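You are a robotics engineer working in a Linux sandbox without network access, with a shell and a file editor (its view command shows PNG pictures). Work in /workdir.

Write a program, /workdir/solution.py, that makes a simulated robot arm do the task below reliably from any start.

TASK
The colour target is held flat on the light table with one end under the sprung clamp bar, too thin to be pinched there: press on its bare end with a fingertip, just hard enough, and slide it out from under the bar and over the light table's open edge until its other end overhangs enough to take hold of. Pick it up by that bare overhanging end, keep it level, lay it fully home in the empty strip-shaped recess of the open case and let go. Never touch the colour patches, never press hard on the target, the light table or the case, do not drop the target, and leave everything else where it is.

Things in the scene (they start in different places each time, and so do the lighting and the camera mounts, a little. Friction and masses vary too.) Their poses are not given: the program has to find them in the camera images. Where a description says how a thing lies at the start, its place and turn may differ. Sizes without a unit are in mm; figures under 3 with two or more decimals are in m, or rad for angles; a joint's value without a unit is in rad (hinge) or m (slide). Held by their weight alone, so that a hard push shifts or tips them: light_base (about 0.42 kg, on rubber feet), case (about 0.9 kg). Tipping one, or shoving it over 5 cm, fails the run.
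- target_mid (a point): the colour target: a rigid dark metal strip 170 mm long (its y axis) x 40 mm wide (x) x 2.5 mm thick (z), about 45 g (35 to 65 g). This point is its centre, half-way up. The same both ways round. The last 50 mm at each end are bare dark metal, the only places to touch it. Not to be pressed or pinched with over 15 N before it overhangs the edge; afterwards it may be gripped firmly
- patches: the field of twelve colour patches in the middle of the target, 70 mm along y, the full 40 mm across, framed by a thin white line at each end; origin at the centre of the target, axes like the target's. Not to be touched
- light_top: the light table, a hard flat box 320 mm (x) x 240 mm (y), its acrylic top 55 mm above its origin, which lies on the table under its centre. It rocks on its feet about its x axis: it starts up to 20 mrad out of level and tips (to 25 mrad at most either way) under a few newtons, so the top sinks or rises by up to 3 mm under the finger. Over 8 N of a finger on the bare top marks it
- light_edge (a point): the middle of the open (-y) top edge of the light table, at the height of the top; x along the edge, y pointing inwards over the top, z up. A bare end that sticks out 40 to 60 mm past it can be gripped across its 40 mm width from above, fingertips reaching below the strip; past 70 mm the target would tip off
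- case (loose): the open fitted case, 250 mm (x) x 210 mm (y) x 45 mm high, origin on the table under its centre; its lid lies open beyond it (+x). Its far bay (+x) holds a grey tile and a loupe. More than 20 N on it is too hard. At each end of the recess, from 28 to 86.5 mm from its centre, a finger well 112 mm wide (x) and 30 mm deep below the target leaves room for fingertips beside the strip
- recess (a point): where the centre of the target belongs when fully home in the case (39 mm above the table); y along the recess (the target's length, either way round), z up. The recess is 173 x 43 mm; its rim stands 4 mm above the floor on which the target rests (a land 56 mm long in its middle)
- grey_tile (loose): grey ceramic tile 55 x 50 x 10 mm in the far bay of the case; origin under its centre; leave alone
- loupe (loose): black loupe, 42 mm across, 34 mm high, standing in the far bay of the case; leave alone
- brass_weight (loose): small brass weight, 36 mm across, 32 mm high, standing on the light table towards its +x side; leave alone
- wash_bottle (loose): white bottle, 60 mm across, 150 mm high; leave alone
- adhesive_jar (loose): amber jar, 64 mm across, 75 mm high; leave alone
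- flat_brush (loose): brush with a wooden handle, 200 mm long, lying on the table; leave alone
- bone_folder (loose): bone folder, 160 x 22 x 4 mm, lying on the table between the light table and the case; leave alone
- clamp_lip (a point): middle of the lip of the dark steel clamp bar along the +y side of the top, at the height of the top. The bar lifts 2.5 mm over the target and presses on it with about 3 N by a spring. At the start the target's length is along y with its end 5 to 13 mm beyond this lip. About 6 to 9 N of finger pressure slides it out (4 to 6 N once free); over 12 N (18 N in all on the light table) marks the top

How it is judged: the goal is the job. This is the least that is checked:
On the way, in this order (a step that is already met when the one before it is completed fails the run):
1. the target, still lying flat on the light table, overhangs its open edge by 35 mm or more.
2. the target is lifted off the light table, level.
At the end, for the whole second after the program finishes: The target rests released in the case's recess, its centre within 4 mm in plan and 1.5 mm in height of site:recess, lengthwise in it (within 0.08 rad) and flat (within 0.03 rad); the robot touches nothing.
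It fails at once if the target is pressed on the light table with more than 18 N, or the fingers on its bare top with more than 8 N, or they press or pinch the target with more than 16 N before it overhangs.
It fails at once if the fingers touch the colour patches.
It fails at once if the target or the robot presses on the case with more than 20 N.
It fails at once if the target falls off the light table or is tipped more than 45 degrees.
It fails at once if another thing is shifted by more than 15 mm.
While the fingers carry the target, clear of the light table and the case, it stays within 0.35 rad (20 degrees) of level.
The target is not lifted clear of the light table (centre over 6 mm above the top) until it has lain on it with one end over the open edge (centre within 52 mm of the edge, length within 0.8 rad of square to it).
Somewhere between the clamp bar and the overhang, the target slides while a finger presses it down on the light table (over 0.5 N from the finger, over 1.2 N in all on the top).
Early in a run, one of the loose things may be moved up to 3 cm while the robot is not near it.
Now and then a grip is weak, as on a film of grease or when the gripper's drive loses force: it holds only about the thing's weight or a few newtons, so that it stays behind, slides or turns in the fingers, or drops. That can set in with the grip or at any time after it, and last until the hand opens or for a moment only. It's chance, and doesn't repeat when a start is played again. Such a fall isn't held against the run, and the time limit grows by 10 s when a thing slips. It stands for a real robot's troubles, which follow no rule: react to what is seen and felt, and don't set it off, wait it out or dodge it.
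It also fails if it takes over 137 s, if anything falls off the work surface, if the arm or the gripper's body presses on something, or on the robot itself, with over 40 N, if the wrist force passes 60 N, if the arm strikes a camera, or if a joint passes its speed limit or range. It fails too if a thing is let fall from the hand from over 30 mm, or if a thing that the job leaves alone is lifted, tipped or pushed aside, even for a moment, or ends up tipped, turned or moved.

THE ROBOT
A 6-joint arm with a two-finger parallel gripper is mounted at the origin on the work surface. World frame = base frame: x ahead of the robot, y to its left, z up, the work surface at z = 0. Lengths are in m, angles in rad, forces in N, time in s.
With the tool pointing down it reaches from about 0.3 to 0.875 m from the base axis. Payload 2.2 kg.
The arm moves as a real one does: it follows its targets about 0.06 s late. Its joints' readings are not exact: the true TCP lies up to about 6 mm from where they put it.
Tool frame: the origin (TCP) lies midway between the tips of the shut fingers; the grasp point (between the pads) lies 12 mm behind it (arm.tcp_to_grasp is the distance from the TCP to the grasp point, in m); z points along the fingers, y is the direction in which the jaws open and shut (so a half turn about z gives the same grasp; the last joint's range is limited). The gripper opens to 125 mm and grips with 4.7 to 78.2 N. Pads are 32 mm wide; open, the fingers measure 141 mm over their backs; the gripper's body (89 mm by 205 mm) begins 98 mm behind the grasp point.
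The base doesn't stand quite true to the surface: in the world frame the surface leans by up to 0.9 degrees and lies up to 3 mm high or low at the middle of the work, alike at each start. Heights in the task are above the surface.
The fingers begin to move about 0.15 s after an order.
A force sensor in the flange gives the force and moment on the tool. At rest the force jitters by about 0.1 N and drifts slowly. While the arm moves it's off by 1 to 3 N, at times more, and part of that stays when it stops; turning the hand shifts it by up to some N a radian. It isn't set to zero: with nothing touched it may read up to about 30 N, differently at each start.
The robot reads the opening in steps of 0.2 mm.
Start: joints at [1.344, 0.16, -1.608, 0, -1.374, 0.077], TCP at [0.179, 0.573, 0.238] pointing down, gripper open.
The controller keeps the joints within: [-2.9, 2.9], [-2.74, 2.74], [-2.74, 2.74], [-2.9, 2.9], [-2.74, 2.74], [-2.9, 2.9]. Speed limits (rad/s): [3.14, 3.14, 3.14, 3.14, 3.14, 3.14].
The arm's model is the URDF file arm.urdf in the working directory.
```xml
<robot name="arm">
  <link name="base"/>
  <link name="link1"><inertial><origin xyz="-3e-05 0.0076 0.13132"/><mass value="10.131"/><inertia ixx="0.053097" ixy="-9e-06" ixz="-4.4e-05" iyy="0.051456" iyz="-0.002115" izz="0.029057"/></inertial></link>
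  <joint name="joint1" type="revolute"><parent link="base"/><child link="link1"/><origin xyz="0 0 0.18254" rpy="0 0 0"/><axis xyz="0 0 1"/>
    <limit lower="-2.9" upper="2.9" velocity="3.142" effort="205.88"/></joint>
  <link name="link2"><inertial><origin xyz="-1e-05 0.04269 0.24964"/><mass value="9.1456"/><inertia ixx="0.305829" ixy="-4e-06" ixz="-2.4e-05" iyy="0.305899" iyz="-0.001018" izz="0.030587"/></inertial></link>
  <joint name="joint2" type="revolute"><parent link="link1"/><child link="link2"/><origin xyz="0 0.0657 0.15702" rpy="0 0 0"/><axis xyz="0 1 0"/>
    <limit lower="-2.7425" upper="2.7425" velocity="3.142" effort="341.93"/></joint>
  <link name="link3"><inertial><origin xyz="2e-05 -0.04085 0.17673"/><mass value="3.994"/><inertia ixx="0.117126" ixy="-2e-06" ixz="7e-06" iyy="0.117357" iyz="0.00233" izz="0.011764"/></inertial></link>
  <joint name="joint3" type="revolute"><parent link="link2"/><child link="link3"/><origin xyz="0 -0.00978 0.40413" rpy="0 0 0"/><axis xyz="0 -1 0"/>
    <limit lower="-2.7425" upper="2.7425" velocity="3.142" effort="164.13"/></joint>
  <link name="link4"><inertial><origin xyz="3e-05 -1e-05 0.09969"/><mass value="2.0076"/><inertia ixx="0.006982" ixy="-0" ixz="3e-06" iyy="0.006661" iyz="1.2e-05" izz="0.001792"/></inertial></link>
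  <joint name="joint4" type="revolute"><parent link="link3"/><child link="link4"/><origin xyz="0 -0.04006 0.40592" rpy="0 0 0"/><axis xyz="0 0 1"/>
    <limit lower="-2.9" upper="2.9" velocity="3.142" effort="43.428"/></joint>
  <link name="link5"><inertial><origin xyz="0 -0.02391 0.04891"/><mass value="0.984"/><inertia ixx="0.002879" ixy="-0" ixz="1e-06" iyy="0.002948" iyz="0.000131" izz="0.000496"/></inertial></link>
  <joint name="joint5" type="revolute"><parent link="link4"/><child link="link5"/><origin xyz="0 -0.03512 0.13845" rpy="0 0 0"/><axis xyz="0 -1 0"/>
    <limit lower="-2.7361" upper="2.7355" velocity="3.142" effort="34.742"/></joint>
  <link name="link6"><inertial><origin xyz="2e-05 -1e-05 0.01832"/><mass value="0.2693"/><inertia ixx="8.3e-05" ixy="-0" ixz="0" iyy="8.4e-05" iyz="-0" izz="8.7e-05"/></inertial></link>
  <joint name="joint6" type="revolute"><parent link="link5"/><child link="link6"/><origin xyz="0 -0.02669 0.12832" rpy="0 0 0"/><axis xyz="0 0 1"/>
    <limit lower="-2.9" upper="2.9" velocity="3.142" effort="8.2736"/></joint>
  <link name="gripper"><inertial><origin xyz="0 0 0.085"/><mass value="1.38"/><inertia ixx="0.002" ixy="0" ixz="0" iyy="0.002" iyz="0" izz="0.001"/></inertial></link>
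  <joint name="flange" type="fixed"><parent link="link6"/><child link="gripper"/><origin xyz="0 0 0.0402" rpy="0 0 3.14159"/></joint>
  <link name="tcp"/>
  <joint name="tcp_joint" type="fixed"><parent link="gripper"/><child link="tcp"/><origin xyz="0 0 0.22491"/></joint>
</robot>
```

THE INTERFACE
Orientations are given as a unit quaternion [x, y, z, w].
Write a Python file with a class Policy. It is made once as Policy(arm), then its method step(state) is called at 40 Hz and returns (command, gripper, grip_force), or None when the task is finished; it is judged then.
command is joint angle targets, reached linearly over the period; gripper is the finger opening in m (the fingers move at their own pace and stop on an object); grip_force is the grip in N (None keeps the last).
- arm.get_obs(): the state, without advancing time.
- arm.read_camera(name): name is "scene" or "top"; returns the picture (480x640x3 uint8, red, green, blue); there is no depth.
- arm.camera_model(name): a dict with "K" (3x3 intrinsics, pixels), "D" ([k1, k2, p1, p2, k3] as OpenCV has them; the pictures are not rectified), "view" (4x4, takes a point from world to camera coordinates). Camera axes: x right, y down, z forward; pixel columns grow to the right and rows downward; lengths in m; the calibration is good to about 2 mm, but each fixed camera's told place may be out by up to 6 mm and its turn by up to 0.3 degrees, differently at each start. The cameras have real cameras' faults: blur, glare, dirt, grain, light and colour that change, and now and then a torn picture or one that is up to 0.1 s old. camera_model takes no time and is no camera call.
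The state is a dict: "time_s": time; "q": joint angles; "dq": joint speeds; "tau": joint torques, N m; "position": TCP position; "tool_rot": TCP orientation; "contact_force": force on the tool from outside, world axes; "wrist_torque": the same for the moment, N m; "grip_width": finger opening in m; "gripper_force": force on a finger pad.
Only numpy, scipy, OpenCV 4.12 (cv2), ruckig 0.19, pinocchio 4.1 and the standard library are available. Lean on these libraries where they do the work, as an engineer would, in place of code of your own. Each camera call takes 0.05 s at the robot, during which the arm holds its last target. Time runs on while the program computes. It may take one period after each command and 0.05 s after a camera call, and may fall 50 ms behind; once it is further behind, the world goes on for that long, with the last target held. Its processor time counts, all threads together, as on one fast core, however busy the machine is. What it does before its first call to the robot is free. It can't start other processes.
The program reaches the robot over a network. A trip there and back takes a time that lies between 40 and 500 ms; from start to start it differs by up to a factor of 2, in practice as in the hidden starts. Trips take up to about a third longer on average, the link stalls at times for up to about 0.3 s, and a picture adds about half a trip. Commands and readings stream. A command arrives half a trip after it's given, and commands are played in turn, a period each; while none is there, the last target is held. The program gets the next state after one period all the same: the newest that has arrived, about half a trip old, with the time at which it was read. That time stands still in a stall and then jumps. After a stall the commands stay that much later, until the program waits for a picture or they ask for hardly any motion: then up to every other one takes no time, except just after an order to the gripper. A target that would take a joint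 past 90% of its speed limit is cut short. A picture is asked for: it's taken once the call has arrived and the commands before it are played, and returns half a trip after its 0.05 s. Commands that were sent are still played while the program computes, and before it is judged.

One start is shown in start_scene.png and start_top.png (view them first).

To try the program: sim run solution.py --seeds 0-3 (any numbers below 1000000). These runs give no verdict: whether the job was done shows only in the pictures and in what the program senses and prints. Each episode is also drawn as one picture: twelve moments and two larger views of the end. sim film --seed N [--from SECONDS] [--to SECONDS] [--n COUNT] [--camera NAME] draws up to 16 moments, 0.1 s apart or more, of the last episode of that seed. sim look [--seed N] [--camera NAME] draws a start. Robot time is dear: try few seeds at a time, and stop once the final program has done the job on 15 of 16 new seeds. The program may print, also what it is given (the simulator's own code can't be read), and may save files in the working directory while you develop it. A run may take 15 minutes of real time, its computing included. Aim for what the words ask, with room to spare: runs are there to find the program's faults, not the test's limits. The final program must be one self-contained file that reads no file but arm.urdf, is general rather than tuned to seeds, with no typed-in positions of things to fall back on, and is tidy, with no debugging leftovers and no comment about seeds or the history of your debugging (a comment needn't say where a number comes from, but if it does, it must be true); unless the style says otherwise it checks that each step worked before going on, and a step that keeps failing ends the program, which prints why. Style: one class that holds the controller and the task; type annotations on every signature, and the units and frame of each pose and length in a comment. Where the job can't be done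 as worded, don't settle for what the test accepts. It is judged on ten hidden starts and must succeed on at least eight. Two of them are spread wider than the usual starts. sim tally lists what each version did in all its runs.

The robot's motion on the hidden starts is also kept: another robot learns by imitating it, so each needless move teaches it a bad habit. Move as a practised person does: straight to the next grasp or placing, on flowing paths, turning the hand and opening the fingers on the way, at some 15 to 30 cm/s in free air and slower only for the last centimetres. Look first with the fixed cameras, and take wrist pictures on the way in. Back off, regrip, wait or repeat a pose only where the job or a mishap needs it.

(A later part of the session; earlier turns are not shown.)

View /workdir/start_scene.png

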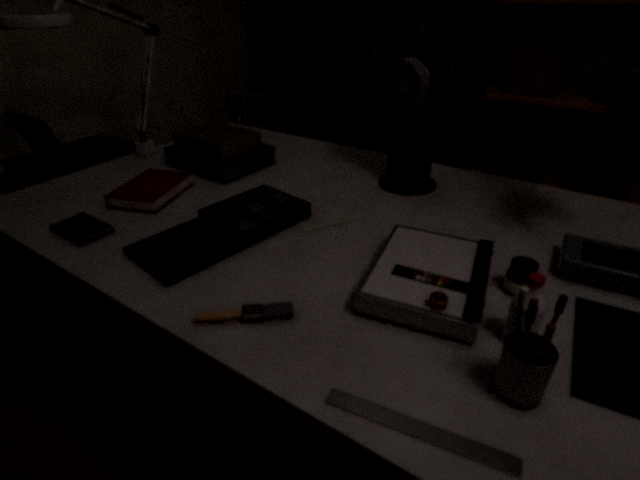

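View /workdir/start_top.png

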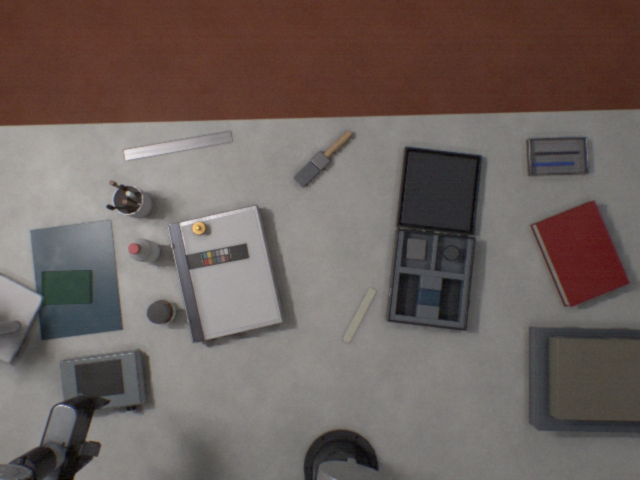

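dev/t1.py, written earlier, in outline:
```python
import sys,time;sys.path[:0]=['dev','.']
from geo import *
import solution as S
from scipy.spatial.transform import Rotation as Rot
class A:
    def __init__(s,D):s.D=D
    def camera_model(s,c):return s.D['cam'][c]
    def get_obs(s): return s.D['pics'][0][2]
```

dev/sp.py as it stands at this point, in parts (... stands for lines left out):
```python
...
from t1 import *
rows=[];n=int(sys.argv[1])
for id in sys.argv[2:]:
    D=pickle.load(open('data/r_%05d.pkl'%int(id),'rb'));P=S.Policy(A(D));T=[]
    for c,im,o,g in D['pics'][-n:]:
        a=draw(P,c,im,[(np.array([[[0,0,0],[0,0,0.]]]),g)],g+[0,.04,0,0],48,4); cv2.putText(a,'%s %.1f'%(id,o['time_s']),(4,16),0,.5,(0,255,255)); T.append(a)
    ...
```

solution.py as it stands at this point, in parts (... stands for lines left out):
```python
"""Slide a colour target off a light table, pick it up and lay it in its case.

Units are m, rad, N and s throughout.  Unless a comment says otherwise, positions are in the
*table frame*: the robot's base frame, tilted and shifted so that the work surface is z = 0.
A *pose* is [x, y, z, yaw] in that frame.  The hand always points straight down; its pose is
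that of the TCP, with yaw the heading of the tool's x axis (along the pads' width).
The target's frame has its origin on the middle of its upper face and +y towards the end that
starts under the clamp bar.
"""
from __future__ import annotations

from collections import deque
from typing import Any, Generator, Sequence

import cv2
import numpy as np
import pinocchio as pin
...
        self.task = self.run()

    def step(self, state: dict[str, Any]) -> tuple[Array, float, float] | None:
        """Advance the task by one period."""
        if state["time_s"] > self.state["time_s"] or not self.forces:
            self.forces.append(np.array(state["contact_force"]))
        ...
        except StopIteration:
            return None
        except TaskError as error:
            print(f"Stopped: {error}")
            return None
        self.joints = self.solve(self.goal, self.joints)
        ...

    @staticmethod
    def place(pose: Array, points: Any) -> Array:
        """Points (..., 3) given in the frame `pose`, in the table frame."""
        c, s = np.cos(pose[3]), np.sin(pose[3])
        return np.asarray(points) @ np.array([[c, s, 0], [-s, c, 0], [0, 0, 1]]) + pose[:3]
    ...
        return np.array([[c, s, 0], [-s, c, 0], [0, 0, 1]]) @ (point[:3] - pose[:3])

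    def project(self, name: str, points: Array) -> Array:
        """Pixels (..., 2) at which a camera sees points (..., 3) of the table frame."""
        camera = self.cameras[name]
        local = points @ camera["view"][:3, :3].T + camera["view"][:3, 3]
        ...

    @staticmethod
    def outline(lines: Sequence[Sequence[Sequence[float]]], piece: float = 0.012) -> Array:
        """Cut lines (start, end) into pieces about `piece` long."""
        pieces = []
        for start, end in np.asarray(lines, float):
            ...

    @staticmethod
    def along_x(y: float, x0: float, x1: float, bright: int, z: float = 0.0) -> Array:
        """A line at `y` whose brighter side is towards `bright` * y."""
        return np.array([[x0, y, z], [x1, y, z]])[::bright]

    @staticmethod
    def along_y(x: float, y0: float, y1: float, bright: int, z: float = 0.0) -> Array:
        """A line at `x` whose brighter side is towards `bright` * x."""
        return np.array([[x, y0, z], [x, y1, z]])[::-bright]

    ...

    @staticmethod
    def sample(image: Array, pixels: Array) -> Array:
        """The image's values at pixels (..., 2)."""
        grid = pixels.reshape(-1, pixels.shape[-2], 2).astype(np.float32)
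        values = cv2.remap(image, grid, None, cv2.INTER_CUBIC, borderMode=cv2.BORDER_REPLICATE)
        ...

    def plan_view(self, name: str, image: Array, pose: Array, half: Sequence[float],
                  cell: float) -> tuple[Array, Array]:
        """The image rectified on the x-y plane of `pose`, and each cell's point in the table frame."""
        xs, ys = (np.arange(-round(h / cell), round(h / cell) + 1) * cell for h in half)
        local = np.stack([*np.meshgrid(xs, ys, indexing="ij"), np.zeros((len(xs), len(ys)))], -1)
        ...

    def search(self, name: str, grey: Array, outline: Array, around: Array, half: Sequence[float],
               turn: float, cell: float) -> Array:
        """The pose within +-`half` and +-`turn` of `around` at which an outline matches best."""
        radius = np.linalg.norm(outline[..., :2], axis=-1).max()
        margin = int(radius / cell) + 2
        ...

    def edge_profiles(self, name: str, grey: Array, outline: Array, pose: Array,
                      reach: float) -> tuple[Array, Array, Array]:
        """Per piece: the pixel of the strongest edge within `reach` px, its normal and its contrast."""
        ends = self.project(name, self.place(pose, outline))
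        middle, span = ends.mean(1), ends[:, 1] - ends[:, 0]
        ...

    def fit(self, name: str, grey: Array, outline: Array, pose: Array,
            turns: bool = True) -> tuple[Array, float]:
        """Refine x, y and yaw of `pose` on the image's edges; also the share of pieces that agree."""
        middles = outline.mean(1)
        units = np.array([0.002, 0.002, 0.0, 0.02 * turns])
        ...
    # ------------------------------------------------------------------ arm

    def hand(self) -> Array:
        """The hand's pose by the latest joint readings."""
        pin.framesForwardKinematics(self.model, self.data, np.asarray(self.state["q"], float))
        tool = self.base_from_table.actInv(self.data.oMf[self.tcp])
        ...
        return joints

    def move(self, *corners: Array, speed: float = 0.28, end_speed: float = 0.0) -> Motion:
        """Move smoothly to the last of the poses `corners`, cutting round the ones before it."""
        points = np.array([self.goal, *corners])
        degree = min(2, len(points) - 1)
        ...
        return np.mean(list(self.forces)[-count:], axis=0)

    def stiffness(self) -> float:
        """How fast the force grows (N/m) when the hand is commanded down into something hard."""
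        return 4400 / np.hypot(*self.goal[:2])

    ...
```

```bash
cd /workdir; cp solution.py dev/v1.py; cat > solution.py <<'E'
"""Slide a colour target off a light table, pick it up and lay it in its case.

Units are m, rad, N and s throughout.  Unless a comment says otherwise, positions are in the
*table frame*: the robot's base frame, tilted and shifted so that the work surface is z = 0.
A *pose* is [x, y, z, yaw] in that frame, and also serves as a frame of its own.

  hand    the TCP; yaw is the heading of the tool's x axis (along the pads' width)
  target  the middle of its upper face; -y points to the end that is gripped
  lip     the middle of the clamp bar's lip; -y points to the light table's open edge
  recess  its middle, at the height of its rim; +x points to the lid

The cameras and the joint readings disagree by a centimetre or so.  Each precise move is
therefore measured within one picture: fingertips against target in the scene camera, held
target against recess in the top camera.
"""
from __future__ import annotations

from collections import deque
from typing import Any, Generator, Sequence

import cv2
import numpy as np
import pinocchio as pin
from ruckig import InputParameter, Ruckig, Trajectory
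from scipy.interpolate import BSpline
from scipy.ndimage import gaussian_filter1d
from scipy.optimize import least_squares

Array = np.ndarray
Motion = Generator[None, None, Any]  # yields once per control period

DT = 0.025
UP = np.array([0.0, 0.0, 1.0, 0.0])  # added to a pose to raise it
FLAT = np.array([1.0, 1.0, 0.0, 0.0])  # keeps the horizontal part of a difference of poses

# The work surface in the base frame, measured by touch: slopes along x and y, height at the base.
SURFACE_SLOPE = (-0.015, -0.0055)
SURFACE_HEIGHT = 0.004

# Target: half sizes and thickness.
HALF_LENGTH, HALF_WIDTH, THICKNESS = 0.085, 0.020, 0.0025
# The part of the target that is matched by its patches (half sizes), and the grid it is sampled on.
PATCH_WINDOW, PATCH_CELL = (0.016, 0.044), 0.002
# Light table: height of the top, half sizes, distance of the lip from the centre, greatest tilt.
TOP_HEIGHT, TOP_HALF_SIZE, LIP_FROM_CENTRE, ROCK = 0.055, (0.160, 0.120), 0.0865, 0.025
# Case: heights of its shell, of the recess's rim and of the upper face of a seated target.
CASE_HEIGHT, RIM_HEIGHT, SEAT_HEIGHT = 0.045, 0.04175, 0.04025
CASE_HALF_SIZE, CASE_FROM_RECESS = (0.125, 0.105), 0.047
# Shut fingertips: half sizes along the tool's x and y.
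TIP_HALF_WIDTH, TIP_HALF_DEPTH = 0.0157, 0.0062

PRESS_CLAMPED, PRESS_FREE = 7.5, 5.0  # finger pressure while the target slides
FRICTION_PRESS = 4.5  # the part of that pressure which the friction of the moving joints supplies
OVERHANG = 0.053  # how far the target's end is pushed past the open edge
GRIP_FROM_CENTRE = 0.061  # TCP from the target's centre, along it
GRIP_DEPTH = 0.012  # TCP below the target's upper face
GRIP_LEAN = 0.13  # the wrist leans away from the target, out of the top camera's way
GRIP_FORCE = 22.0
JAWS_OPEN, JAWS_SHUT = 0.062, 0.030  # either side of the target's width; both fit the finger wells
CARRY_HEIGHT = 0.068  # of the TCP; low, so that a target that slips has not far to fall
TURN_RADIUS = 0.16  # a turn of the hand counts as an arc of this radius when a move is timed


class Policy:
    """Controller and task.  The task is a generator that sets the hand's goal once a period.

    A step that keeps failing raises RuntimeError, which ends the program with its message.
    """

    def __init__(self, arm: Any) -> None:
        cv2.setNumThreads(1)
        self.arm = arm
        self.model = pin.buildModelFromUrdf("arm.urdf")
        self.data = self.model.createData()
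        self.tcp = self.model.getFrameId("tcp")
        tilt = pin.exp3(np.array([SURFACE_SLOPE[1], -SURFACE_SLOPE[0], 0.0]))
        self.base_from_table = pin.SE3(tilt, np.array([0.0, 0.0, SURFACE_HEIGHT]))
        self.cameras = {name: dict(arm.camera_model(name)) for name in ("top", "scene")}
        for camera in self.cameras.values():
            camera["view"] = camera["view"] @ self.base_from_table.homogeneous
            camera["centre"] = np.linalg.inv(camera["view"])[:3, 3]

        self.state = arm.get_obs()
        self.forces: deque[float] = deque(maxlen=60)  # vertical force readings since the last picture
        self.force_zero = 0.0
        # What is commanded.  The lean turns the hand from the vertical about the tool's y axis.
        self.joints = np.array(self.state["q"], float)
        self.goal = self.hand()
        self.lean = 0.0
        self.opening = float(self.state["grip_width"])

        # Poses as the top camera sees them; survey() sets them.
        self.target = self.lip = self.recess = np.zeros(4)
        self.patches = np.zeros(0)  # the look of the target's patch field
        self.pitch = 0.0  # by how much the target's +y end points up where it lies
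        # Where each camera sees a thing, less where the joint readings put it (a pose difference).
        self.offset = {name: np.zeros(4) for name in self.cameras}
        # The grip: +1 if the tool's x axis points along the target's +y, else -1; TCP below its face.
        self.side, self.depth = 1, GRIP_DEPTH
        self.task = self.run()

    def step(self, state: dict[str, Any]) -> tuple[Array, float, float] | None:
        """Advance the task by one period."""
        if state["time_s"] > self.state["time_s"] or not self.forces:
            self.forces.append(float(state["contact_force"][2]))
        self.state = state
        try:
            next(self.task)
        except StopIteration:
            return None
        except RuntimeError as error:
            print(f"Stopped: {error}")
            return None
        self.joints = self.solve()
        return self.joints, self.opening, GRIP_FORCE

    # ------------------------------------------------------------------ task

    def run(self) -> Motion:
        """The whole job.  Whenever the target is lost on the way, it is found and picked up again."""
        self.survey()
        yield from self.slide_out()
        for _ in range(4):
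            if ((yield from self.pick_up()) and (yield from self.carry())
                    and (yield from self.seat()) and (yield from self.release())):
                break
            yield from self.find_again()
            if self.is_home(self.target):
                break
            if self.on_light_table() and self.overhang() < OVERHANG - 0.010:
                yield from self.slide_out()
        else:
            raise RuntimeError("the target keeps slipping or will not go into the recess")
        print("The target is in the recess.")

    def survey(self) -> None:
        """Find the target, the clamp bar and the recess, and learn the look of the patches."""
        for _ in range(4):
            picture = self.picture("top")
            self.target, self.lip, target_quality = self.find_clamped_target(picture)
            self.recess, case_quality = self.find_case(picture)
            if min(target_quality, case_quality) > 0.65:
                self.patches = self.patch_texture("top", picture, self.target)
                return
        raise RuntimeError("the top camera does not show the clamped target and the open case")

    def slide_out(self) -> Motion:
        """Push the target by its inner end until the other end overhangs the open edge."""
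        for attempt in range(4):
            yield from self.sight_fingers()
            if (yield from self.push(extra_force=min(attempt, 2) * 1.0)):
                return
            print("The target did not follow the finger; pressing again.")
        raise RuntimeError("the target does not slide under the finger")

    def sight_fingers(self) -> Motion:
        """Bring the shut fingers over the inner end and see them against it in the scene camera."""
        spot = self.press_spot()
        eye = self.relative(self.target, self.cameras["scene"]["centre"]) - spot
        aside = max(0.0, 0.02 - 0.1 * eye[1] / np.hypot(*eye[:2]))  # keeps the bar from behind them
        hover = self.compose(self.target, spot + [0, -aside, 0.04]) - self.offset["top"]
        self.opening = 0.0
        if np.linalg.norm((hover - self.goal)[:2]) > 0.15:  # pass over the bottles
            above = hover + max(self.goal[2] - hover[2], 0.05) * UP
            yield from self.move(0.35 * self.goal + 0.65 * above, above, hover, lean=0.0)
        else:
            yield from self.move(np.r_[self.goal[:2], hover[2], self.goal[3]], hover, lean=0.0)
        for _ in range(4):
            yield from self.hold(0.25)
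            grey = self.to_grey(self.picture("scene"))
            seen, target_quality = self.find_outline(grey, self.target + self.target_shift(), 0.0, 0.04)
            hand = self.hand()
            tips, finger_quality = self.find_fingers(grey, hand + self.offset["top"]
                                                     + (seen - self.target) * FLAT)
            if min(target_quality, finger_quality) > 0.65:
                break
            yield from self.move(self.goal + 0.008 * UP)
        else:
            raise RuntimeError("the scene camera does not show the fingertips and the target")
        self.offset["scene"] = (tips - hand) * FLAT
        self.offset["top"] = (self.target - seen) * FLAT + self.offset["scene"]
        # A tilt of the light table looks like a turn of the target from the side.
        self.pitch = float(np.clip((seen[3] - self.target[3]) * eye[2] / eye[0], -ROCK, ROCK))

    def push(self, extra_force: float) -> Motion:
        """Press on the inner end and slide the target out; returns whether it now overhangs."""
        spot = self.compose(self.target, self.press_spot()) - self.offset["top"]
        yield from self.move(spot + 0.018 * UP, spot + 0.003 * UP, speed=0.08, end_speed=0.004)
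        self.tare()
        if not (yield from self.creep(spot[2] - 0.010, felt=3.5, most=4.5 + extra_force)):
            return False
        # The first stroke is too short to reach the patches, should the finger slip.
        for stroke, pitch in ((0.011, -ROCK), (None, 0.6 * ROCK)):
            length = OVERHANG - self.overhang() if stroke is None else stroke
            if not (yield from self.drag(length, extra_force)):
                return False
            yield from self.hold(0.15)
            if abs(self.look_for_slip(pitch)) > 0.006:
                return OVERHANG - 0.008 < self.overhang()
        self.pitch = 0.5 * (self.pitch + ROCK)  # the light table springs part of the way back
        self.target[2] += self.pitch * self.relative(self.light_table(), self.target)[1]
        return True

    def drag(self, length: float, extra_force: float) -> Motion:
        """Move the pressing finger towards the open edge, holding its pressure; False if it can't."""
        table = self.light_table() - self.offset["top"]
        direction = np.array([np.sin(table[3]), -np.cos(table[3]), 0.0, 0.0])
        speed, trim = 0.0, 0.0
        for _ in range(round(15 / DT)):
            if length <= 0:
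                return True
            clamped = self.tuck() > -0.002
            wanted = (PRESS_CLAMPED if clamped else PRESS_FREE) + extra_force
            hand, error = self.hand(), wanted - self.pressure()
            if error < -5.5:
                return False
            trim = np.clip(trim + 0.7 * np.clip(error, -3, 3) * DT, -5, 5)
            # The readings are late.  The pressed top rises as far as its pivot and then tips over.
            now, then = (abs(self.relative(table, pose)[1] + 0.012) for pose in (self.goal, hand))
            surface = hand[2] + ROCK * (then - now)
            lead = (wanted - FRICTION_PRESS + trim + 0.2 * error) / self.stiffness()
            self.goal[2] += 0.5 * (surface - lead - self.goal[2])
            aim = min(0.015 if clamped else 0.035, np.sqrt(0.1 * length) + 0.001) * (error < 3.2)
            speed += np.clip(aim - speed, -0.1 * DT, 0.05 * DT)
            length -= speed * DT
            self.goal = self.goal + speed * DT * direction
            self.target = self.target + speed * DT * direction
            yield
        return False

    def look_for_slip(self, pitch: float) -> float:
        """How far the target, lying at `pitch`, has lagged behind the finger; corrects its pose."""
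        expected = self.target + self.target_shift()
        expected[2] += pitch * self.relative(self.light_table(), self.target)[1]
        for _ in range(3):
            seen, quality = self.find_outline(self.to_grey(self.picture("scene")), expected, pitch, 0.03)
            if quality > 0.55:
                break
        else:
            raise RuntimeError("the scene camera does not show the sliding target")
        across, slip, _ = self.relative(expected, seen)
        if abs(across) > 0.006 or abs(seen[3] - expected[3]) > 0.08:  # more than rocking explains
            self.target = self.target + (seen - expected)
        elif abs(slip) > 0.002:
            self.target = self.compose(self.target, [0, slip, 0])
        return float(slip)

    def pick_up(self) -> Motion:
        """Grip the target's -y end across its width and lift it; returns whether it came along."""
        overhangs = self.on_light_table()
        self.side = min((1, -1), key=lambda side: max(
            abs(self.wrist_turn(pose, side)) for pose in (self.target, self.recess)))
        grip = self.grip_pose(self.target, self.pitch, GRIP_DEPTH) - self.offset["top"]
        if overhangs:
            self.depth = self.target[2] - grip[2]
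            yield from self.reach(grip, GRIP_LEAN)
        else:  # feel for whatever it lies on, and pinch just above that
            yield from self.reach(grip + (GRIP_DEPTH + 0.006) * UP, self.pitch)
            yield from self.hold(0.8)
            self.tare()
            if (yield from self.creep(grip[2], felt=2.5, most=8.0)):
                yield from self.move(np.r_[self.goal[:2], self.hand()[2] + 0.0004, self.goal[3]])
            self.depth = GRIP_DEPTH - (self.goal[2] - grip[2])
        grip = self.goal.copy()
        for _ in range(3):
            if not (yield from self.close_jaws()):
                return False
            if not overhangs:
                height = max(CARRY_HEIGHT + 0.02, grip[2] + 0.03)
                yield from self.move(np.r_[grip[:2], height, grip[3]], speed=0.12, lean=0.0)
                return True
            yield from self.move(np.r_[grip[:2], CARRY_HEIGHT, grip[3]], speed=0.10)
            yield from self.hold(0.15)
            lag = self.lag_behind_hand(CARRY_HEIGHT - grip[2])
            if self.holding() and lag < 0.006:
                return True
            print("The target stayed behind or turned in the fingers; gripping again.")
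            if not self.holding():
                if self.lag_behind_hand(0.0) > 0.008:
                    return False
                yield from self.open_jaws()
            yield from self.move(grip, speed=0.06)
            yield from self.open_jaws()
        return False

    def reach(self, pose: Array, lean: float) -> Motion:
        """Rise, cross over and come down to `pose`, turning the hand and opening it on the way."""
        height = max(pose[2], TOP_HEIGHT) + 0.04
        start = np.r_[self.goal[:2], max(height, self.goal[2]), self.goal[3]]
        above = np.r_[pose[:2], height, pose[3]]
        for _ in self.move(start, above, 0.5 * (above + pose), pose, speed=0.22, lean=self.side * lean):
            if self.goal[2] > height - 0.025:
                self.opening = JAWS_OPEN
            yield

    def lag_behind_hand(self, rise: float) -> float:
        """How far the scene camera sees the target from where it would be, `rise` above its place."""
        expected = self.target + self.target_shift() + rise * UP
        for _ in range(2):
            seen, match = self.find_patches("scene", self.picture("scene"), expected, (0.04, 0.04), 0.3)
            if match > 0.4:
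                camera = self.cameras["scene"]["centre"] - expected[:3]
                return float(np.linalg.norm((seen - expected)[:2]) * camera[2] / np.hypot(*camera[:2]))
        return 0.0

    def carry(self) -> Motion:
        """Carry the target lengthwise to just above the recess; returns whether it is still held."""
        hover = self.grip_pose(self.recess, 0.0, 0.0) - self.offset["top"]
        hover[2] = CASE_HEIGHT + 0.010
        lead = 0.3 * np.linalg.norm((hover - self.goal)[:2])
        leave = self.compose(self.goal, [-self.side * lead * self.on_light_table(), 0, 0])
        arrive = self.compose(hover, [self.side * lead, 0, self.goal[2] - hover[2]])
        for _ in self.move(leave, arrive, hover):
            if not self.holding():
                yield from self.brake()
                return False
            yield
        yield from self.hold(0.25)
        return True

    def seat(self) -> Motion:
        """Line the target up with the recess and lower it home; returns False if it has been lost."""
        seat_height = SEAT_HEIGHT - self.depth  # of the TCP
        for attempt in range(6):
            seen = self.sight_held_target()
            if seen is None:
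                return False
            hand = self.hand()
            excess = hand[2] - seat_height
            error = np.abs(self.relative(self.recess, seen)[:2]).max()
            skew = abs(seen[3] - self.recess[3])
            if attempt > 0 and skew < 0.035 and error < (0.0013 if excess < 0.0025 else 0.0005):
                break
            # The move of the hand that takes the target's centre to the recess's, turning it square.
            turn = self.recess[3] - seen[3]
            aim = self.compose(self.recess, [0, -GRIP_FROM_CENTRE, 0])
            held = self.compose(seen, [0, -GRIP_FROM_CENTRE, 0])
            down = np.r_[hand[:2] + (aim - held)[:2], seat_height, self.goal[3] + turn]
            if attempt == 0:
                self.offset["top"] = (held - hand) * FLAT
                yield from self.move(np.r_[down[:2], hand[2] - 0.004, down[3]], down + 0.006 * UP,
                                     speed=0.06, end_speed=0.004)
                self.tare()
            else:
                clear = max(excess + 0.002, 0.006)
                yield from self.move(np.r_[self.goal[:2], seat_height + clear + 0.002, self.goal[3]],
                                     down + (clear + 0.002) * UP, down + clear * UP, speed=0.03)
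                yield from self.hold(0.5)
            yield from self.creep(seat_height - 0.003, felt=3.0, most=9.0)
        return True

    def sight_held_target(self) -> Array | None:
        """Update the recess's pose and return the held target's, or None if it is not in the hand."""
        for _ in range(3):
            picture = self.picture("top")
            if not self.holding():
                return None
            hand = self.hand()
            expected = self.compose(hand, [self.side * GRIP_FROM_CENTRE, 0, self.depth]) + self.offset["top"]
            expected[2] = max(expected[2], SEAT_HEIGHT)
            expected[3] = self.recess[3] + self.wrap(hand[3] - self.side * np.pi / 2 - self.recess[3])
            seen, match = self.find_patches("top", picture, expected, (0.025, 0.025), 0.2)
            if match > 0.65 and self.track_case(picture):
                return seen
        return None

    def release(self) -> Motion:
        """Let go and withdraw; returns whether the target is seen to be home."""
        yield from self.open_jaws()
        yield from self.move(self.goal + 0.03 * UP, self.compose(self.goal, [-self.side * 0.04, 0, 0.08]),
                             speed=0.2)
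        for _ in range(2):
            picture = self.picture("top")
            expected = np.r_[self.recess[:2], SEAT_HEIGHT, self.recess[3]]
            seen, match = self.find_patches("top", picture, expected, (0.02, 0.02), 0.2)
            if match > 0.65 and self.track_case(picture) and self.is_home(seen):
                return True
        return False

    def find_again(self) -> Motion:
        """Let go, clear the top camera's view and find where and how the target has come to lie."""
        print("The target is not where it should be; looking for it.")
        yield from self.open_jaws()
        clear = self.compose(self.recess, [-0.03, -0.14, 0.12]) - self.offset["top"]
        clear[3] = self.goal[3]
        yield from self.move(np.r_[self.goal[:2], clear[2], clear[3]], clear, lean=0.0)
        middle = np.r_[0.5 * (self.lip + self.recess)[:2], 0.03, 0.0]
        for _ in range(3):
            picture = self.picture("top")
            seen, match = self.find_patches("top", picture, middle, (0.28, 0.5), np.pi)
            if match > 0.55:
                break
        else:
            raise RuntimeError("the target is lost, or lies face down")
        self.track_case(picture)
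        for _ in range(2):  # where it seems to be depends on how high it lies
            seen = self.resting_pose(seen)
            seen, _ = self.find_patches("top", picture, seen, (0.02, 0.02), 0.1)
        self.target = seen

    def resting_pose(self, seen: Array) -> Array:
        """`seen` at the height of what it lies on, its -y end the one to grip; also sets the pitch."""
        along = np.linspace(-HALF_LENGTH, HALF_LENGTH, 69)
        line = self.place(seen, np.outer(along, [0, 1, 0]))
        ground = np.zeros(len(along))
        case = self.compose(self.recess, [CASE_FROM_RECESS, 0, 0])
        gaps = []
        for box, half, height in ((self.light_table(), TOP_HALF_SIZE, TOP_HEIGHT),
                                  (case, CASE_HALF_SIZE, RIM_HEIGHT)):
            gaps.append((np.abs(self.relative(box, line)[:, :2]) - half).max(1))
            ground[gaps[-1] < 0] = height
        gap = np.min(gaps, axis=0)
        supported = ground[len(along) // 2]
        if supported == TOP_HEIGHT:  # by the end towards the open edge
            flip = np.cos(seen[3] - self.lip[3]) < 0
        elif supported or min(gap[0], gap[-1]) > 0.03:  # by the end that needs least turning
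            flip = np.cos(seen[3] - self.recess[3]) < 0
        else:  # by the end with more room
            flip = gap[-1] > gap[0]
        if flip:
            ground, self.patches = ground[::-1], self.patches[::-1, ::-1].copy()
        self.pitch = 0.0
        if ground.any() and not supported:  # leaning, with its -y end on the work surface
            edge = np.argmax(ground > 0)
            self.pitch = float(np.arctan2(ground[edge], along[edge] + HALF_LENGTH))
        height = supported + THICKNESS + HALF_LENGTH * np.sin(self.pitch)
        return np.r_[seen[:2], height, self.wrap(seen[3] + np.pi * flip)]

    # ------------------------------------------------------------------ where things are

    def light_table(self) -> Array:
        """Pose of the middle of the light table's top, which is over the line it rocks about."""
        return self.compose(self.lip, [0, -LIP_FROM_CENTRE, TOP_HEIGHT - self.lip[2]])

    def on_light_table(self) -> bool:
        """Whether the target's centre was over the light table when it was last found."""
        return bool(np.all(np.abs(self.relative(self.light_table(), self.target)[:2]) < TOP_HALF_SIZE))

    def tuck(self) -> float:
        """How far the target's inner end lies beyond the lip."""
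        return float(self.relative(self.lip, self.place(self.target, [0, HALF_LENGTH, 0]))[1])

    def overhang(self) -> float:
        """How far the target's outer end lies beyond the open edge."""
        end = self.place(self.target, [0, -HALF_LENGTH, 0])
        return float(-self.relative(self.light_table(), end)[1] - TOP_HALF_SIZE[1])

    def press_spot(self) -> Array:
        """Where to press, in the target's frame: clear of the bar and far from the patches."""
        return np.array([0.0, HALF_LENGTH - max(self.tuck(), 0.0) - 0.007 - TIP_HALF_DEPTH, 0.0])

    def target_shift(self) -> Array:
        """Where the scene camera sees a thing, less where the top camera sees it."""
        return self.offset["scene"] - self.offset["top"]

    def wrist_turn(self, target: Array, side: int) -> float:
        """About the angle of the last joint when a target at pose `target` is gripped from `side`."""
        x, y, _ = self.place(target, [0, -GRIP_FROM_CENTRE, 0])
        return self.wrap(np.arctan2(y, x) + 0.09 - target[3] - side * np.pi / 2)

    def grip_pose(self, target: Array, pitch: float, depth: float) -> Array:
        """The hand's pose for gripping a target at pose `target` with the TCP `depth` below its face."""
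        x, y, z = self.place(target, [0, -GRIP_FROM_CENTRE * np.cos(pitch),
                                      -GRIP_FROM_CENTRE * np.sin(pitch) - depth])
        heading = np.arctan2(y, x)
        return np.array([x, y, z, heading + self.wrap(target[3] + self.side * np.pi / 2 - heading)])

    def is_home(self, target: Array) -> bool:
        """Whether a target seen at pose `target` lies within the recess."""
        error = np.abs(self.relative(self.recess, target)[:2]).max()
        return bool(error < 0.002 and abs(np.sin(target[3] - self.recess[3])) < 0.06)

    # ------------------------------------------------------------------ arm and gripper

    def hand(self) -> Array:
        """The hand's pose by the latest joint readings."""
        pin.framesForwardKinematics(self.model, self.data, np.asarray(self.state["q"], float))
        tool = self.base_from_table.actInv(self.data.oMf[self.tcp])
        return np.r_[tool.translation, np.arctan2(tool.rotation[1, 0], tool.rotation[0, 0])]

    def solve(self) -> Array:
        """The joint angles, near those last commanded, that put the hand at its goal."""
        c, s = np.cos(self.goal[3]), np.sin(self.goal[3])
        rotation = np.array([[c, s, 0], [s, -c, 0], [0, 0, -1.0]]) @ pin.exp3(np.array([0, self.lean, 0]))
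        goal = self.base_from_table * pin.SE3(rotation, self.goal[:3])
        joints = self.joints
        for _ in range(30):
            pin.framesForwardKinematics(self.model, self.data, joints)
            error = pin.log6(self.data.oMf[self.tcp].actInv(goal)).vector
            if np.abs(error).max() < 1e-7:
                break
            jacobian = pin.computeFrameJacobian(self.model, self.data, joints, self.tcp)
            change = np.linalg.solve(jacobian.T @ jacobian + 1e-6 * np.eye(6), jacobian.T @ error)
            joints = joints + change / max(1.0, 3 * np.abs(change).max())
        return joints

    def move(self, *corners: Array, speed: float = 0.28, end_speed: float = 0.0,
             lean: float | None = None) -> Motion:
        """Move smoothly to the last of the poses `corners`, cutting round the ones before it."""
        points = np.c_[[self.goal, *corners], np.full(len(corners) + 1, self.lean)]
        points[min(2, len(corners)):, 4] = self.lean if lean is None else lean
        degree = min(2, len(corners))
        knots = np.r_[np.zeros(degree), np.linspace(0, 1, len(points) - degree + 1), np.ones(degree)]
        path = BSpline(knots, points, degree)
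        grid = np.linspace(0, 1, 200)
        chords = np.diff(path(grid), axis=0) * [1, 1, 1, TURN_RADIUS, 2 * TURN_RADIUS]
        steps = np.linalg.norm(chords, axis=1) + 1e-9
        # Bends are taken more slowly, by counting them as longer than they are.
        bend = np.linalg.norm(np.gradient(chords / steps[:, None], axis=0), axis=1) / steps
        distance = np.cumsum(steps)
        squared = np.minimum(speed ** 2, 0.6 / (bend + 1e-9))
        squared = (squared + 1.0 * np.abs(distance - distance[:, None])).min(1)
        lengths = np.r_[0, np.cumsum(steps * speed / gaussian_filter1d(np.sqrt(squared), 4))]
        limits, timing = InputParameter(1), Trajectory(1)
        limits.target_position, limits.target_velocity = [lengths[-1]], [end_speed]
        limits.max_velocity, limits.max_acceleration, limits.max_jerk = [speed], [0.6], [3.0]
        Ruckig(1).calculate(limits, timing)
        for time in np.linspace(0, timing.duration, int(timing.duration / DT) + 2)[1:]:
            point = path(np.interp(timing.at_time(time)[0][0], lengths, grid))
            self.advance, self.goal, self.lean = point[:4] - self.goal, point[:4], point[4]
            yield

    def brake(self) -> Motion:
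        """Bring a move that has been broken off to rest."""
        for share in np.linspace(1, 0, 10):
            self.goal = self.goal + share * self.advance
            yield

    @staticmethod
    def hold(seconds: float) -> Motion:
        """Keep the present goal."""
        for _ in range(round(seconds / DT)):
            yield

    def creep(self, floor: float, felt: float, most: float) -> Motion:
        """Lower the hand until it feels `felt` or is down at height `floor`; returns whether it touched.

        The goal is kept so close to the latest reading that the force stays near `most` at worst,
        however late that reading is.
        """
        for _ in range(round(20 / DT)):
            height = self.hand()[2]
            if self.pressure() > felt:
                return True
            if height < floor + 0.0003:
                break
            lowest = max(height - most / self.stiffness(), floor)
            self.goal[2] = min(self.goal[2], max(self.goal[2] - 0.004 * DT, lowest))
            yield
        return False

    def tare(self) -> None:
        """Take the recent force readings, made in free air, as zero."""
        self.force_zero = float(np.median(self.forces))

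    def pressure(self) -> float:
        """The force with which the hand presses down."""
        return float(np.mean(list(self.forces)[-3:])) - self.force_zero

    def stiffness(self) -> float:
        """How fast the force grows (N/m) when the hand is commanded down into something hard."""
        return 4400 / float(np.hypot(*self.goal[:2]))

    def close_jaws(self) -> Motion:
        """Close gently, so as not to knock the target; returns whether the pads hold it."""
        for _ in range(round(2.5 / DT)):
            self.opening = max(self.opening - 0.05 * DT, JAWS_SHUT)
            yield
            if self.state["gripper_force"] > 0.5 * GRIP_FORCE:
                break
        self.opening = JAWS_SHUT
        return self.holding()

    def open_jaws(self) -> Motion:
        """Open gently, until the pads are seen to be clear of the target."""
        self.opening = max(self.opening, self.state["grip_width"] - 0.002)
        for _ in range(round(2.0 / DT)):
            if self.opening == JAWS_OPEN and self.state["grip_width"] > 2 * HALF_WIDTH + 0.004:
                return
            self.opening = min(self.opening + 0.06 * DT, JAWS_OPEN)
            yield
        raise RuntimeError("the gripper does not open")

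    def holding(self) -> bool:
        """Whether the closing jaws stand at the target's width."""
        return bool(abs(self.state["grip_width"] - 2 * HALF_WIDTH - 0.001) < 0.005)

    def picture(self, name: str) -> Array:
        """A lightly smoothed picture; also brings the state up to date."""
        picture = self.arm.read_camera(name)
        self.state = self.arm.get_obs()
        self.forces.clear()
        self.forces.append(float(self.state["contact_force"][2]))
        return cv2.GaussianBlur(picture.astype(np.float32), (0, 0), 0.6)

    # ------------------------------------------------------------------ geometry

    @staticmethod
    def wrap(angle: float) -> float:
        """The same angle within +-pi."""
        return float((angle + np.pi) % (2 * np.pi) - np.pi)

    @staticmethod
    def place(pose: Array, points: Any) -> Array:
        """Points (..., 3) given in the frame `pose`, in the table frame."""
        c, s = np.cos(pose[3]), np.sin(pose[3])
        return np.asarray(points) @ np.array([[c, s, 0], [-s, c, 0], [0, 0, 1]]) + pose[:3]

    @staticmethod
    def relative(pose: Array, points: Array) -> Array:
        """Points (..., 3) of the table frame, or the origin of a pose, in the frame `pose`."""
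        c, s = np.cos(pose[3]), np.sin(pose[3])
        return (points[..., :3] - pose[:3]) @ np.array([[c, -s, 0], [s, c, 0], [0, 0, 1]])

    def compose(self, pose: Array, point: Any) -> Array:
        """`pose` moved to a point given in its own frame."""
        return np.r_[self.place(pose, point), pose[3]]

    def project(self, name: str, points: Array) -> Array:
        """Pixels (..., 2) at which a camera sees points (..., 3) of the table frame."""
        camera = self.cameras[name]
        local = points @ camera["view"][:3, :3].T + camera["view"][:3, 3]
        ray = local[..., :2] / local[..., 2:]
        r2 = (ray * ray).sum(-1, keepdims=True)
        k1, k2, _, _, k3 = camera["D"]
        ray = ray * (1 + r2 * (k1 + r2 * (k2 + r2 * k3)))
        return ray * np.diag(camera["K"])[:2] + camera["K"][:2, 2]

    # ------------------------------------------------------------------ outlines
    # An outline is an array (n, 2, 3) of short edge pieces in an object's frame.  Seen from the
    # camera, the brighter side lies to the left of each piece.

    @staticmethod
    def outline(lines: Sequence[Any], piece: float = 0.012) -> Array:
        """Cut lines (start, end) into pieces about `piece` long."""
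        pieces = []
        for start, end in np.asarray(lines, float):
            count = max(1, round(np.linalg.norm(end - start) / piece))
            knots = np.linspace(start, end, count + 1)
            pieces.append(np.stack([knots[:-1], knots[1:]], 1))
        return np.concatenate(pieces)

    @staticmethod
    def along_x(y: float, x0: float, x1: float, bright: int, z: float = 0.0) -> Array:
        """A line at `y` whose brighter side is towards `bright` * y."""
        return np.array([[x0, y, z], [x1, y, z]])[::bright]

    @staticmethod
    def along_y(x: float, y0: float, y1: float, bright: int, z: float = 0.0) -> Array:
        """A line at `x` whose brighter side is towards `bright` * x."""
        return np.array([[x, y0, z], [x, y1, z]])[::-bright]

    def target_outline(self, name: str, pose: Array) -> Array:
        """The target's dark ends as a camera sees them at `pose`, less what the bar may cover."""
        eye = self.relative(pose, self.cameras[name]["centre"])
        lines = [self.along_x(-HALF_LENGTH, -0.017, 0.017, -1, -THICKNESS * (eye[1] < -HALF_LENGTH))]
        for side in (-1, 1):
            z = -THICKNESS * (side * eye[0] > HALF_WIDTH)  # a side that faces the camera shows
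            lines += [self.along_y(side * HALF_WIDTH, y0, y1, side, z)
                      for y0, y1 in ((-0.082, -0.040), (0.040, 0.067))]
        return self.outline(lines, 0.009)

    def bar_outline(self) -> Array:
        """The clamp bar, in the lip's frame."""
        return self.outline([self.along_x(0.0, -0.15, 0.15, -1), self.along_x(0.029, -0.15, 0.15, 1),
                             self.along_y(0.158, 0.004, 0.025, 1), self.along_y(-0.158, 0.004, 0.025, -1)])

    def case_outline(self) -> Array:
        """The edges of the case's wells, land and far bay that a target does not hide (recess frame)."""
        lines = [self.along_x(0.0865, 0.076, 0.160, 1), self.along_x(-0.0865, 0.076, 0.160, -1)]
        for side in (-1, 1):
            low, high = sorted((side * 0.033, side * 0.081))
            lines += [self.along_y(0.056, low, high, 1), self.along_y(-0.056, low, high, -1),
                      self.along_y(0.072, low, high, -1)]
            low, high = sorted((side * 0.030, side * 0.052))
            lines += [self.along_x(0.0865, low, high, 1), self.along_x(-0.0865, low, high, -1),
                      self.along_x(-0.028, low, high, 1)]
        return self.outline(lines)

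    def finger_outline(self, pose: Array) -> Array:
        """The silhouette of the shut fingers in the scene camera, in the frame of the hand at `pose`."""
        sx, sy = np.sign(self.relative(pose, self.cameras["scene"]["centre"])[:2])
        near = np.array([sx * TIP_HALF_WIDTH, sy * TIP_HALF_DEPTH, 0.0])
        left, right = (near * [1, -1, 1], near * [-1, 1, 1])[::int(sx * sy)]
        rise = [np.array([0.0, np.sign(corner[1]) * 0.0025, 0.06]) for corner in (left, right)]
        sides = [(left + 0.06 * rise[0], left + rise[0]), (right + rise[1], right + 0.06 * rise[1])]
        tip = [(0.85 * a + 0.15 * b, 0.15 * a + 0.85 * b) for a, b in ((right, near), (near, left))]
        return np.concatenate([self.outline(sides, 0.008), self.outline(tip, 0.003)])

    # ------------------------------------------------------------------ vision
    # The finders return a pose and a quality between 0 and 1.

    def find_clamped_target(self, picture: Array) -> tuple[Array, Array, float]:
        """The target and the lip, anywhere in front of the arm in a top picture."""
        grey = self.to_grey(picture)
        ahead = np.array([0.55, 0.0, TOP_HEIGHT + THICKNESS, 0.0])
        tee = np.concatenate([self.target_outline("top", ahead), self.outline(
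            [self.along_x(0.076, -0.10, -0.03, -1), self.along_x(0.076, 0.03, 0.10, -1),
             self.along_x(0.105, -0.10, 0.10, 1)], 0.02)])
        target = self.search("top", grey, tee, ahead, (0.33, 0.6), 1.0, 0.005)
        edges = self.target_outline("top", target)
        target = self.search("top", grey, edges, target, (0.012, 0.012), 0.15, 0.002)
        target, target_quality = self.fit("top", grey, edges, target)
        lip = self.compose(target, [0, 0.076, 0.002])
        lip = self.search("top", grey, self.bar_outline(), lip, (0.1, 0.015), 0.2, 0.003)
        lip, lip_quality = self.fit("top", grey, self.bar_outline(), lip)
        return target, lip, min(target_quality, lip_quality)

    def find_case(self, picture: Array) -> tuple[Array, float]:
        """The recess, anywhere in front of the arm in a top picture."""
        grey = self.to_grey(picture)
        ahead = np.array([0.55, 0.0, RIM_HEIGHT, 0.0])
        edges = self.case_outline()
        shell = self.outline([self.along_y(-0.078, -0.1, 0.1, -1), self.along_x(0.107, -0.07, 0.16, 1),
                              self.along_x(-0.107, -0.07, 0.16, -1)], 0.03)
        recess = self.search("top", grey, np.concatenate([edges, shell]), ahead, (0.33, 0.6), 1.0, 0.005)
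        recess = self.search("top", grey, edges, recess, (0.012, 0.012), 0.08, 0.002)
        return self.fit("top", grey, edges, recess)

    def track_case(self, picture: Array) -> bool:
        """Update the recess's pose from a top picture in which the arm may hide its -y side."""
        grey = self.to_grey(picture)
        edges = self.case_outline()
        edges = edges[edges[:, :, 1].mean(1) > -0.06]
        recess, quality = self.fit("top", grey, edges, self.recess)
        if quality < 0.7:  # it may have been moved
            recess = self.search("top", grey, edges, self.recess, (0.04, 0.04), 0.2, 0.002)
            recess, quality = self.fit("top", grey, edges, recess)
        if quality > 0.55:
            self.recess = recess
        return quality > 0.55

    def find_outline(self, grey: Array, around: Array, pitch: float, reach: float) -> tuple[Array, float]:
        """The target, lying at `pitch` within `reach` of the pose `around`, in a scene picture."""
        edges = self.target_outline("scene", around)
        edges[..., 2] += pitch * edges[..., 1]
        pose = self.search("scene", grey, edges, around, (reach, reach), 0.15, 0.002)
        return self.fit("scene", grey, edges, pose)

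    def find_fingers(self, grey: Array, around: Array) -> tuple[Array, float]:
        """The shut fingers, near the pose `around` and at its height, in a scene picture."""
        edges = self.finger_outline(around)
        ends = self.project("scene", self.place(around, edges))
        normal = self.normals(ends)
        steps = np.arange(-0.03, 0.0301, 0.002)
        shifts = np.stack([*np.meshgrid(steps, steps), np.zeros((len(steps),) * 2)], -1).reshape(-1, 3)
        pixels = self.project("scene", self.place(around, edges.mean(1)) + shifts[:, None])
        outside, inside = (self.sample(grey, pixels + side * 1.5 * normal) for side in (1, -1))
        score = np.minimum((outside - inside) / (outside + inside + 5), 0.4).sum(1)
        return self.fit("scene", grey, edges, around + np.r_[shifts[score.argmax()], 0], turns=False)

    def find_patches(self, name: str, picture: Array, around: Array, half: Sequence[float],
                     turn: float) -> tuple[Array, float]:
        """The target by its patches, within +-`half` and +-`turn` of `around` and at its height."""
        margin = int(np.hypot(*PATCH_WINDOW) / PATCH_CELL) + 1
        view, points = self.plan_view(name, picture, around, np.add(half, margin * PATCH_CELL), PATCH_CELL)
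        view -= cv2.GaussianBlur(view, (0, 0), 0.008 / PATCH_CELL)
        view /= np.sqrt(cv2.blur((view * view).mean(2), (margin, margin)) + 1)[..., None]
        middle = (np.array(self.patches.shape[1::-1]) - 1) / 2
        best, pose = -np.inf, around
        for yaw in np.linspace(-turn, turn, 2 * int(turn / 0.12) + 3):
            warp = cv2.getRotationMatrix2D(tuple(middle), np.degrees(yaw), 1.0)
            warp[:, 2] += margin - middle
            template = cv2.warpAffine(self.patches, warp, (2 * margin + 1,) * 2)
            _, score, _, (j, i) = cv2.minMaxLoc(cv2.matchTemplate(view, template, cv2.TM_CCORR))
            if score > best:
                best, pose = score, np.r_[points[i + margin, j + margin], around[3] + yaw]
        units = np.array([[0.0005, 0, 0, 0], [0, 0.0005, 0, 0], [0, 0, 0, 0.015]])

        def misfit(x: Array) -> Array:
            return (self.patch_texture(name, picture, pose + x @ units) - self.patches).ravel()

        def slopes(x: Array) -> Array:
            return np.stack([(misfit(x + unit) - misfit(x - unit)) / 2 for unit in np.eye(3)], 1)

        result = least_squares(misfit, np.zeros(3), slopes, loss="cauchy", f_scale=0.6, ftol=1e-4,
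                               max_nfev=10)
        return pose + result.x @ units, float(1 - 0.5 * np.mean(result.fun ** 2))

    def patch_texture(self, name: str, picture: Array, pose: Array) -> Array:
        """The patch field as a picture shows it at `pose`, free of shading and exposure."""
        view, _ = self.plan_view(name, picture, pose, PATCH_WINDOW, PATCH_CELL)
        view = view - cv2.GaussianBlur(view, (0, 0), 0.008 / PATCH_CELL)
        return view / (view.std() + 1e-6)

    def search(self, name: str, grey: Array, outline: Array, around: Array, half: Sequence[float],
               turn: float, cell: float) -> Array:
        """The pose within +-`half` and +-`turn` of `around` at which an outline matches best."""
        radius = np.linalg.norm(outline[..., :2], axis=-1).max()
        margin = int(radius / cell) + 2
        view, points = self.plan_view(name, grey, around, np.add(half, margin * cell), cell)
        view = cv2.GaussianBlur(np.log(np.maximum(view, 0) + 0.1 * grey.mean()), (0, 0), 0.8)
        gx, gy = np.gradient(view)
        scale = 1 / (np.hypot(gx, gy) + 0.05)
        gx, gy = gx * scale, gy * scale
        rows, cols = view.shape[0] - 2 * margin, view.shape[1] - 2 * margin
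        best, found = -np.inf, around
        for yaw in np.linspace(-turn, turn, 2 * int(turn * radius / cell / 1.5) + 3):
            ends = self.place(np.array([0, 0, 0, yaw]), outline)[..., :2]
            cells = np.rint(ends.mean(1) / cell).astype(int) + margin
            score = np.zeros((rows, cols), np.float32)
            for (i, j), (nx, ny) in zip(cells, self.normals(ends).tolist()):
                score -= nx * gx[i:i + rows, j:j + cols] + ny * gy[i:i + rows, j:j + cols]
            i, j = np.unravel_index(score.argmax(), score.shape)
            if score[i, j] > best:
                best, found = score[i, j], np.r_[points[i + margin, j + margin], around[3] + yaw]
        return found

    def fit(self, name: str, grey: Array, outline: Array, pose: Array,
            turns: bool = True) -> tuple[Array, float]:
        """Refine x, y and yaw of `pose` on the image's edges; also the share of pieces that agree."""
        middles = outline.mean(1)
        units = np.array([0.002, 0.002, 0.0, 0.02 * turns])
        guess = np.zeros(4)  # x, y, the swelling of dark areas by blur (px), yaw

        def misfit(x: Array) -> Array:
            pixels = self.project(name, self.place(pose + x * units, middles))
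            return ((pixels - edges) * normal).sum(1) + x[2]

        def cost(x: Array) -> Array:
            return np.r_[weight * misfit(x), 0.02 * x, 0.5 * x[2]]

        for reach, tolerance in ((2.5, 0.8), (1.5, 0.3), (1.0, 0.25)):  # px
            edges, normal, contrast = self.find_edges(name, grey, outline, pose + guess * units, reach)
            weight = np.clip(contrast / 0.1, 0, 1)
            guess = least_squares(cost, guess, loss="cauchy", f_scale=tolerance, max_nfev=10).x
        agree = (np.abs(misfit(guess)) < 0.6) & (contrast > 0.03)
        return pose + guess * units, float(agree.mean())

    def find_edges(self, name: str, grey: Array, outline: Array, pose: Array,
                   reach: float) -> tuple[Array, Array, Array]:
        """Per piece: the pixel of the strongest edge within `reach` px, its normal and its contrast."""
        ends = self.project(name, self.place(pose, outline))
        middle, span, normal = ends.mean(1), ends[:, 1] - ends[:, 0], self.normals(ends)
        offsets = np.arange(-reach - 0.75, reach + 0.76, 0.25)
        along = np.linspace(-0.375, 0.375, 4)
        pixels = (middle[:, None, None] + along[:, None, None] * span[:, None, None]
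                  + offsets[:, None] * normal[:, None, None])
        profile = self.sample(grey, pixels).mean(1)
        slope = profile[:, 4:] - profile[:, :-4]
        peak = slope[:, 1:-1].argmax(1) + 1
        before, top, after = (slope[np.arange(len(slope)), peak + k] for k in (-1, 0, 1))
        shift = 0.5 * (after - before) / np.maximum(2 * top - before - after, 1e-6)
        contrast = np.where((top >= before) & (top >= after), top, 0) / (profile.mean(1) + 5)
        offset = offsets[peak + 2] + 0.25 * np.clip(shift, -1, 1)
        return middle + offset[:, None] * normal, normal, contrast

    def plan_view(self, name: str, image: Array, pose: Array, half: Sequence[float],
                  cell: float) -> tuple[Array, Array]:
        """The image rectified on the x-y plane of `pose`, and each cell's point in the table frame."""
        xs, ys = (np.arange(-round(h / cell), round(h / cell) + 1) * cell for h in half)
        local = np.stack([*np.meshgrid(xs, ys, indexing="ij"), np.zeros((len(xs), len(ys)))], -1)
        points = self.place(pose, local)
        return self.sample(image, self.project(name, points)), points

    @staticmethod
    def normals(ends: Array) -> Array:
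        """Unit normals of pieces (n, 2, 2): to their left in a picture, to their right in x and y."""
        span = ends[:, 1] - ends[:, 0]
        return span[:, ::-1] * [1, -1] / np.linalg.norm(span, axis=1, keepdims=True)

    @staticmethod
    def sample(image: Array, pixels: Array) -> Array:
        """The image's values at pixels (..., 2)."""
        grid = pixels.reshape(-1, pixels.shape[-2], 2).astype(np.float32)
        values = cv2.remap(image, grid, None, cv2.INTER_CUBIC, borderMode=cv2.BORDER_REPLICATE)
        return values.reshape(pixels.shape[:-1] + image.shape[2:])

    @staticmethod
    def to_grey(picture: Array) -> Array:
        """Brightness."""
        return picture @ np.array([0.27, 0.5, 0.23], np.float32)
E
sed -i 's/^        self.lean = 0.0$/        self.advance = np.zeros(4)  # of the goal in the last period of a move\n        self.lean = 0.0/' solution.py
cat > dev/t4.py <<'E'
import sys;sys.path[:0]=['dev','.']
from t1 import *
sm=lambda im:cv2.GaussianBlur(im.astype(np.float32),(0,0),.6)
for id in sys.argv[1:]:
    D=pickle.load(open('data/r_%05d.pkl'%int(id),'rb'));P=S.Policy(A(D));p0=sm(D['pics'][0][1])
    t,l,q=P.find_clamped_target(p0);r,q2=P.find_case(p0);P.patches=P.patch_texture('top',p0,t);print(id,q,q2,r)
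    for c,im,o,g in D['pics'][4:]:
        if c=='scene':
            e=P.compose(g,[.062,0,.011]);e[3]-=np.pi/2;t0=time.process_time();s,m=P.find_patches(c,sm(im),e,(.04,.04),.3);print(' scene',s-e,round(m,2),round(time.process_time()-t0,3))
        else:
            P.recess=r;t0=time.process_time();ok=P.track_case(sm(im));t1=time.process_time();e=P.case_outline();e=e[e[:,:,1].mean(1)>-.06]
            print(' case',ok,P.recess-r,P.fit('top',P.to_grey(sm(im)),e,P.recess)[1],round(t1-t0,3))
    t0=time.process_time();s,m=P.find_patches('top',p0,np.r_[.5,0,.03,0],(.28,.5),np.pi);print(' global',s-t,m,time.process_time()-t0)
E
python3 dev/t4.py 45877 69953 33116 52006
```

```text
45877 0.9444444444444444 1.0 [ 0.4328 -0.3625  0.0418  0.021 ]
 scene [-0.012  -0.0077  0.      0.0416] 0.78 0.027
 scene [-0.0134 -0.0087  0.      0.0483] 0.78 0.025
 case True [-0.0001 -0.0003  0.     -0.0002] 0.9393939393939394 0.011
 case True [-0.     -0.0004  0.      0.0009] 0.9393939393939394 0.011
 case True [ 0.0001 -0.0003  0.      0.0018] 1.0 0.011
 global [ 0.0025  0.0011 -0.0275  0.0019] 0.9949493408203125 1.383427441
69953 0.8518518518518519 1.0 [ 0.4984 -0.3383  0.0418 -0.0569]
 scene [0.0025 0.0017 0.     0.0777] 0.83 0.022
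 scene [0.004  0.0022 0.     0.0535] 0.83 0.023
 case True [-0.0001  0.0002  0.      0.0036] 0.7575757575757576 0.008
 case True [-0.0001  0.0003  0.      0.003 ] 0.696969696969697 0.03
 case True [ 0.0073 -0.0018  0.      0.0116] 0.7575757575757576 0.01
 global [ 0.0033  0.0023 -0.0275 -0.0014] 0.9937663078308105 1.3893724830000003
33116 0.9629629629629629 1.0 [ 0.4525 -0.3667  0.0418  0.11  ]
 scene [0.0028 0.0036 0.     0.0581] 0.65 0.028
 scene [0.0436 0.021  0.     0.041 ] 0.55 0.023
 case True [-0.0002 -0.      0.     -0.0024] 0.9090909090909091 0.008
 case True [-0.0002 -0.0007  0.      0.0004] 0.9696969696969697 0.008
 case True [-0.0098 -0.0037  0.     -0.0224] 1.0 0.029
 global [-0.0001  0.0009 -0.0275  0.0016] 0.9933916926383972 1.3231129780000002
52006 0.9629629629629629 1.0 [ 0.5325 -0.3493  0.0418  0.0901]
 scene [-0.0046  0.0028  0.      0.0571] 0.76 0.022
 scene [-0.0015  0.0041  0.      0.0323] 0.76 0.02
 case True [0.     0.0002 0.     0.0006] 0.9090909090909091 0.007
 case True [0.0001 0.0002 0.     0.0013] 0.8181818181818182 0.008
 case True [-0.      0.0001  0.      0.0005] 0.9393939393939394 0.008
 global [-0.0006  0.004  -0.0275  0.0012] 0.9939574599266052 1.3347636230000006
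```

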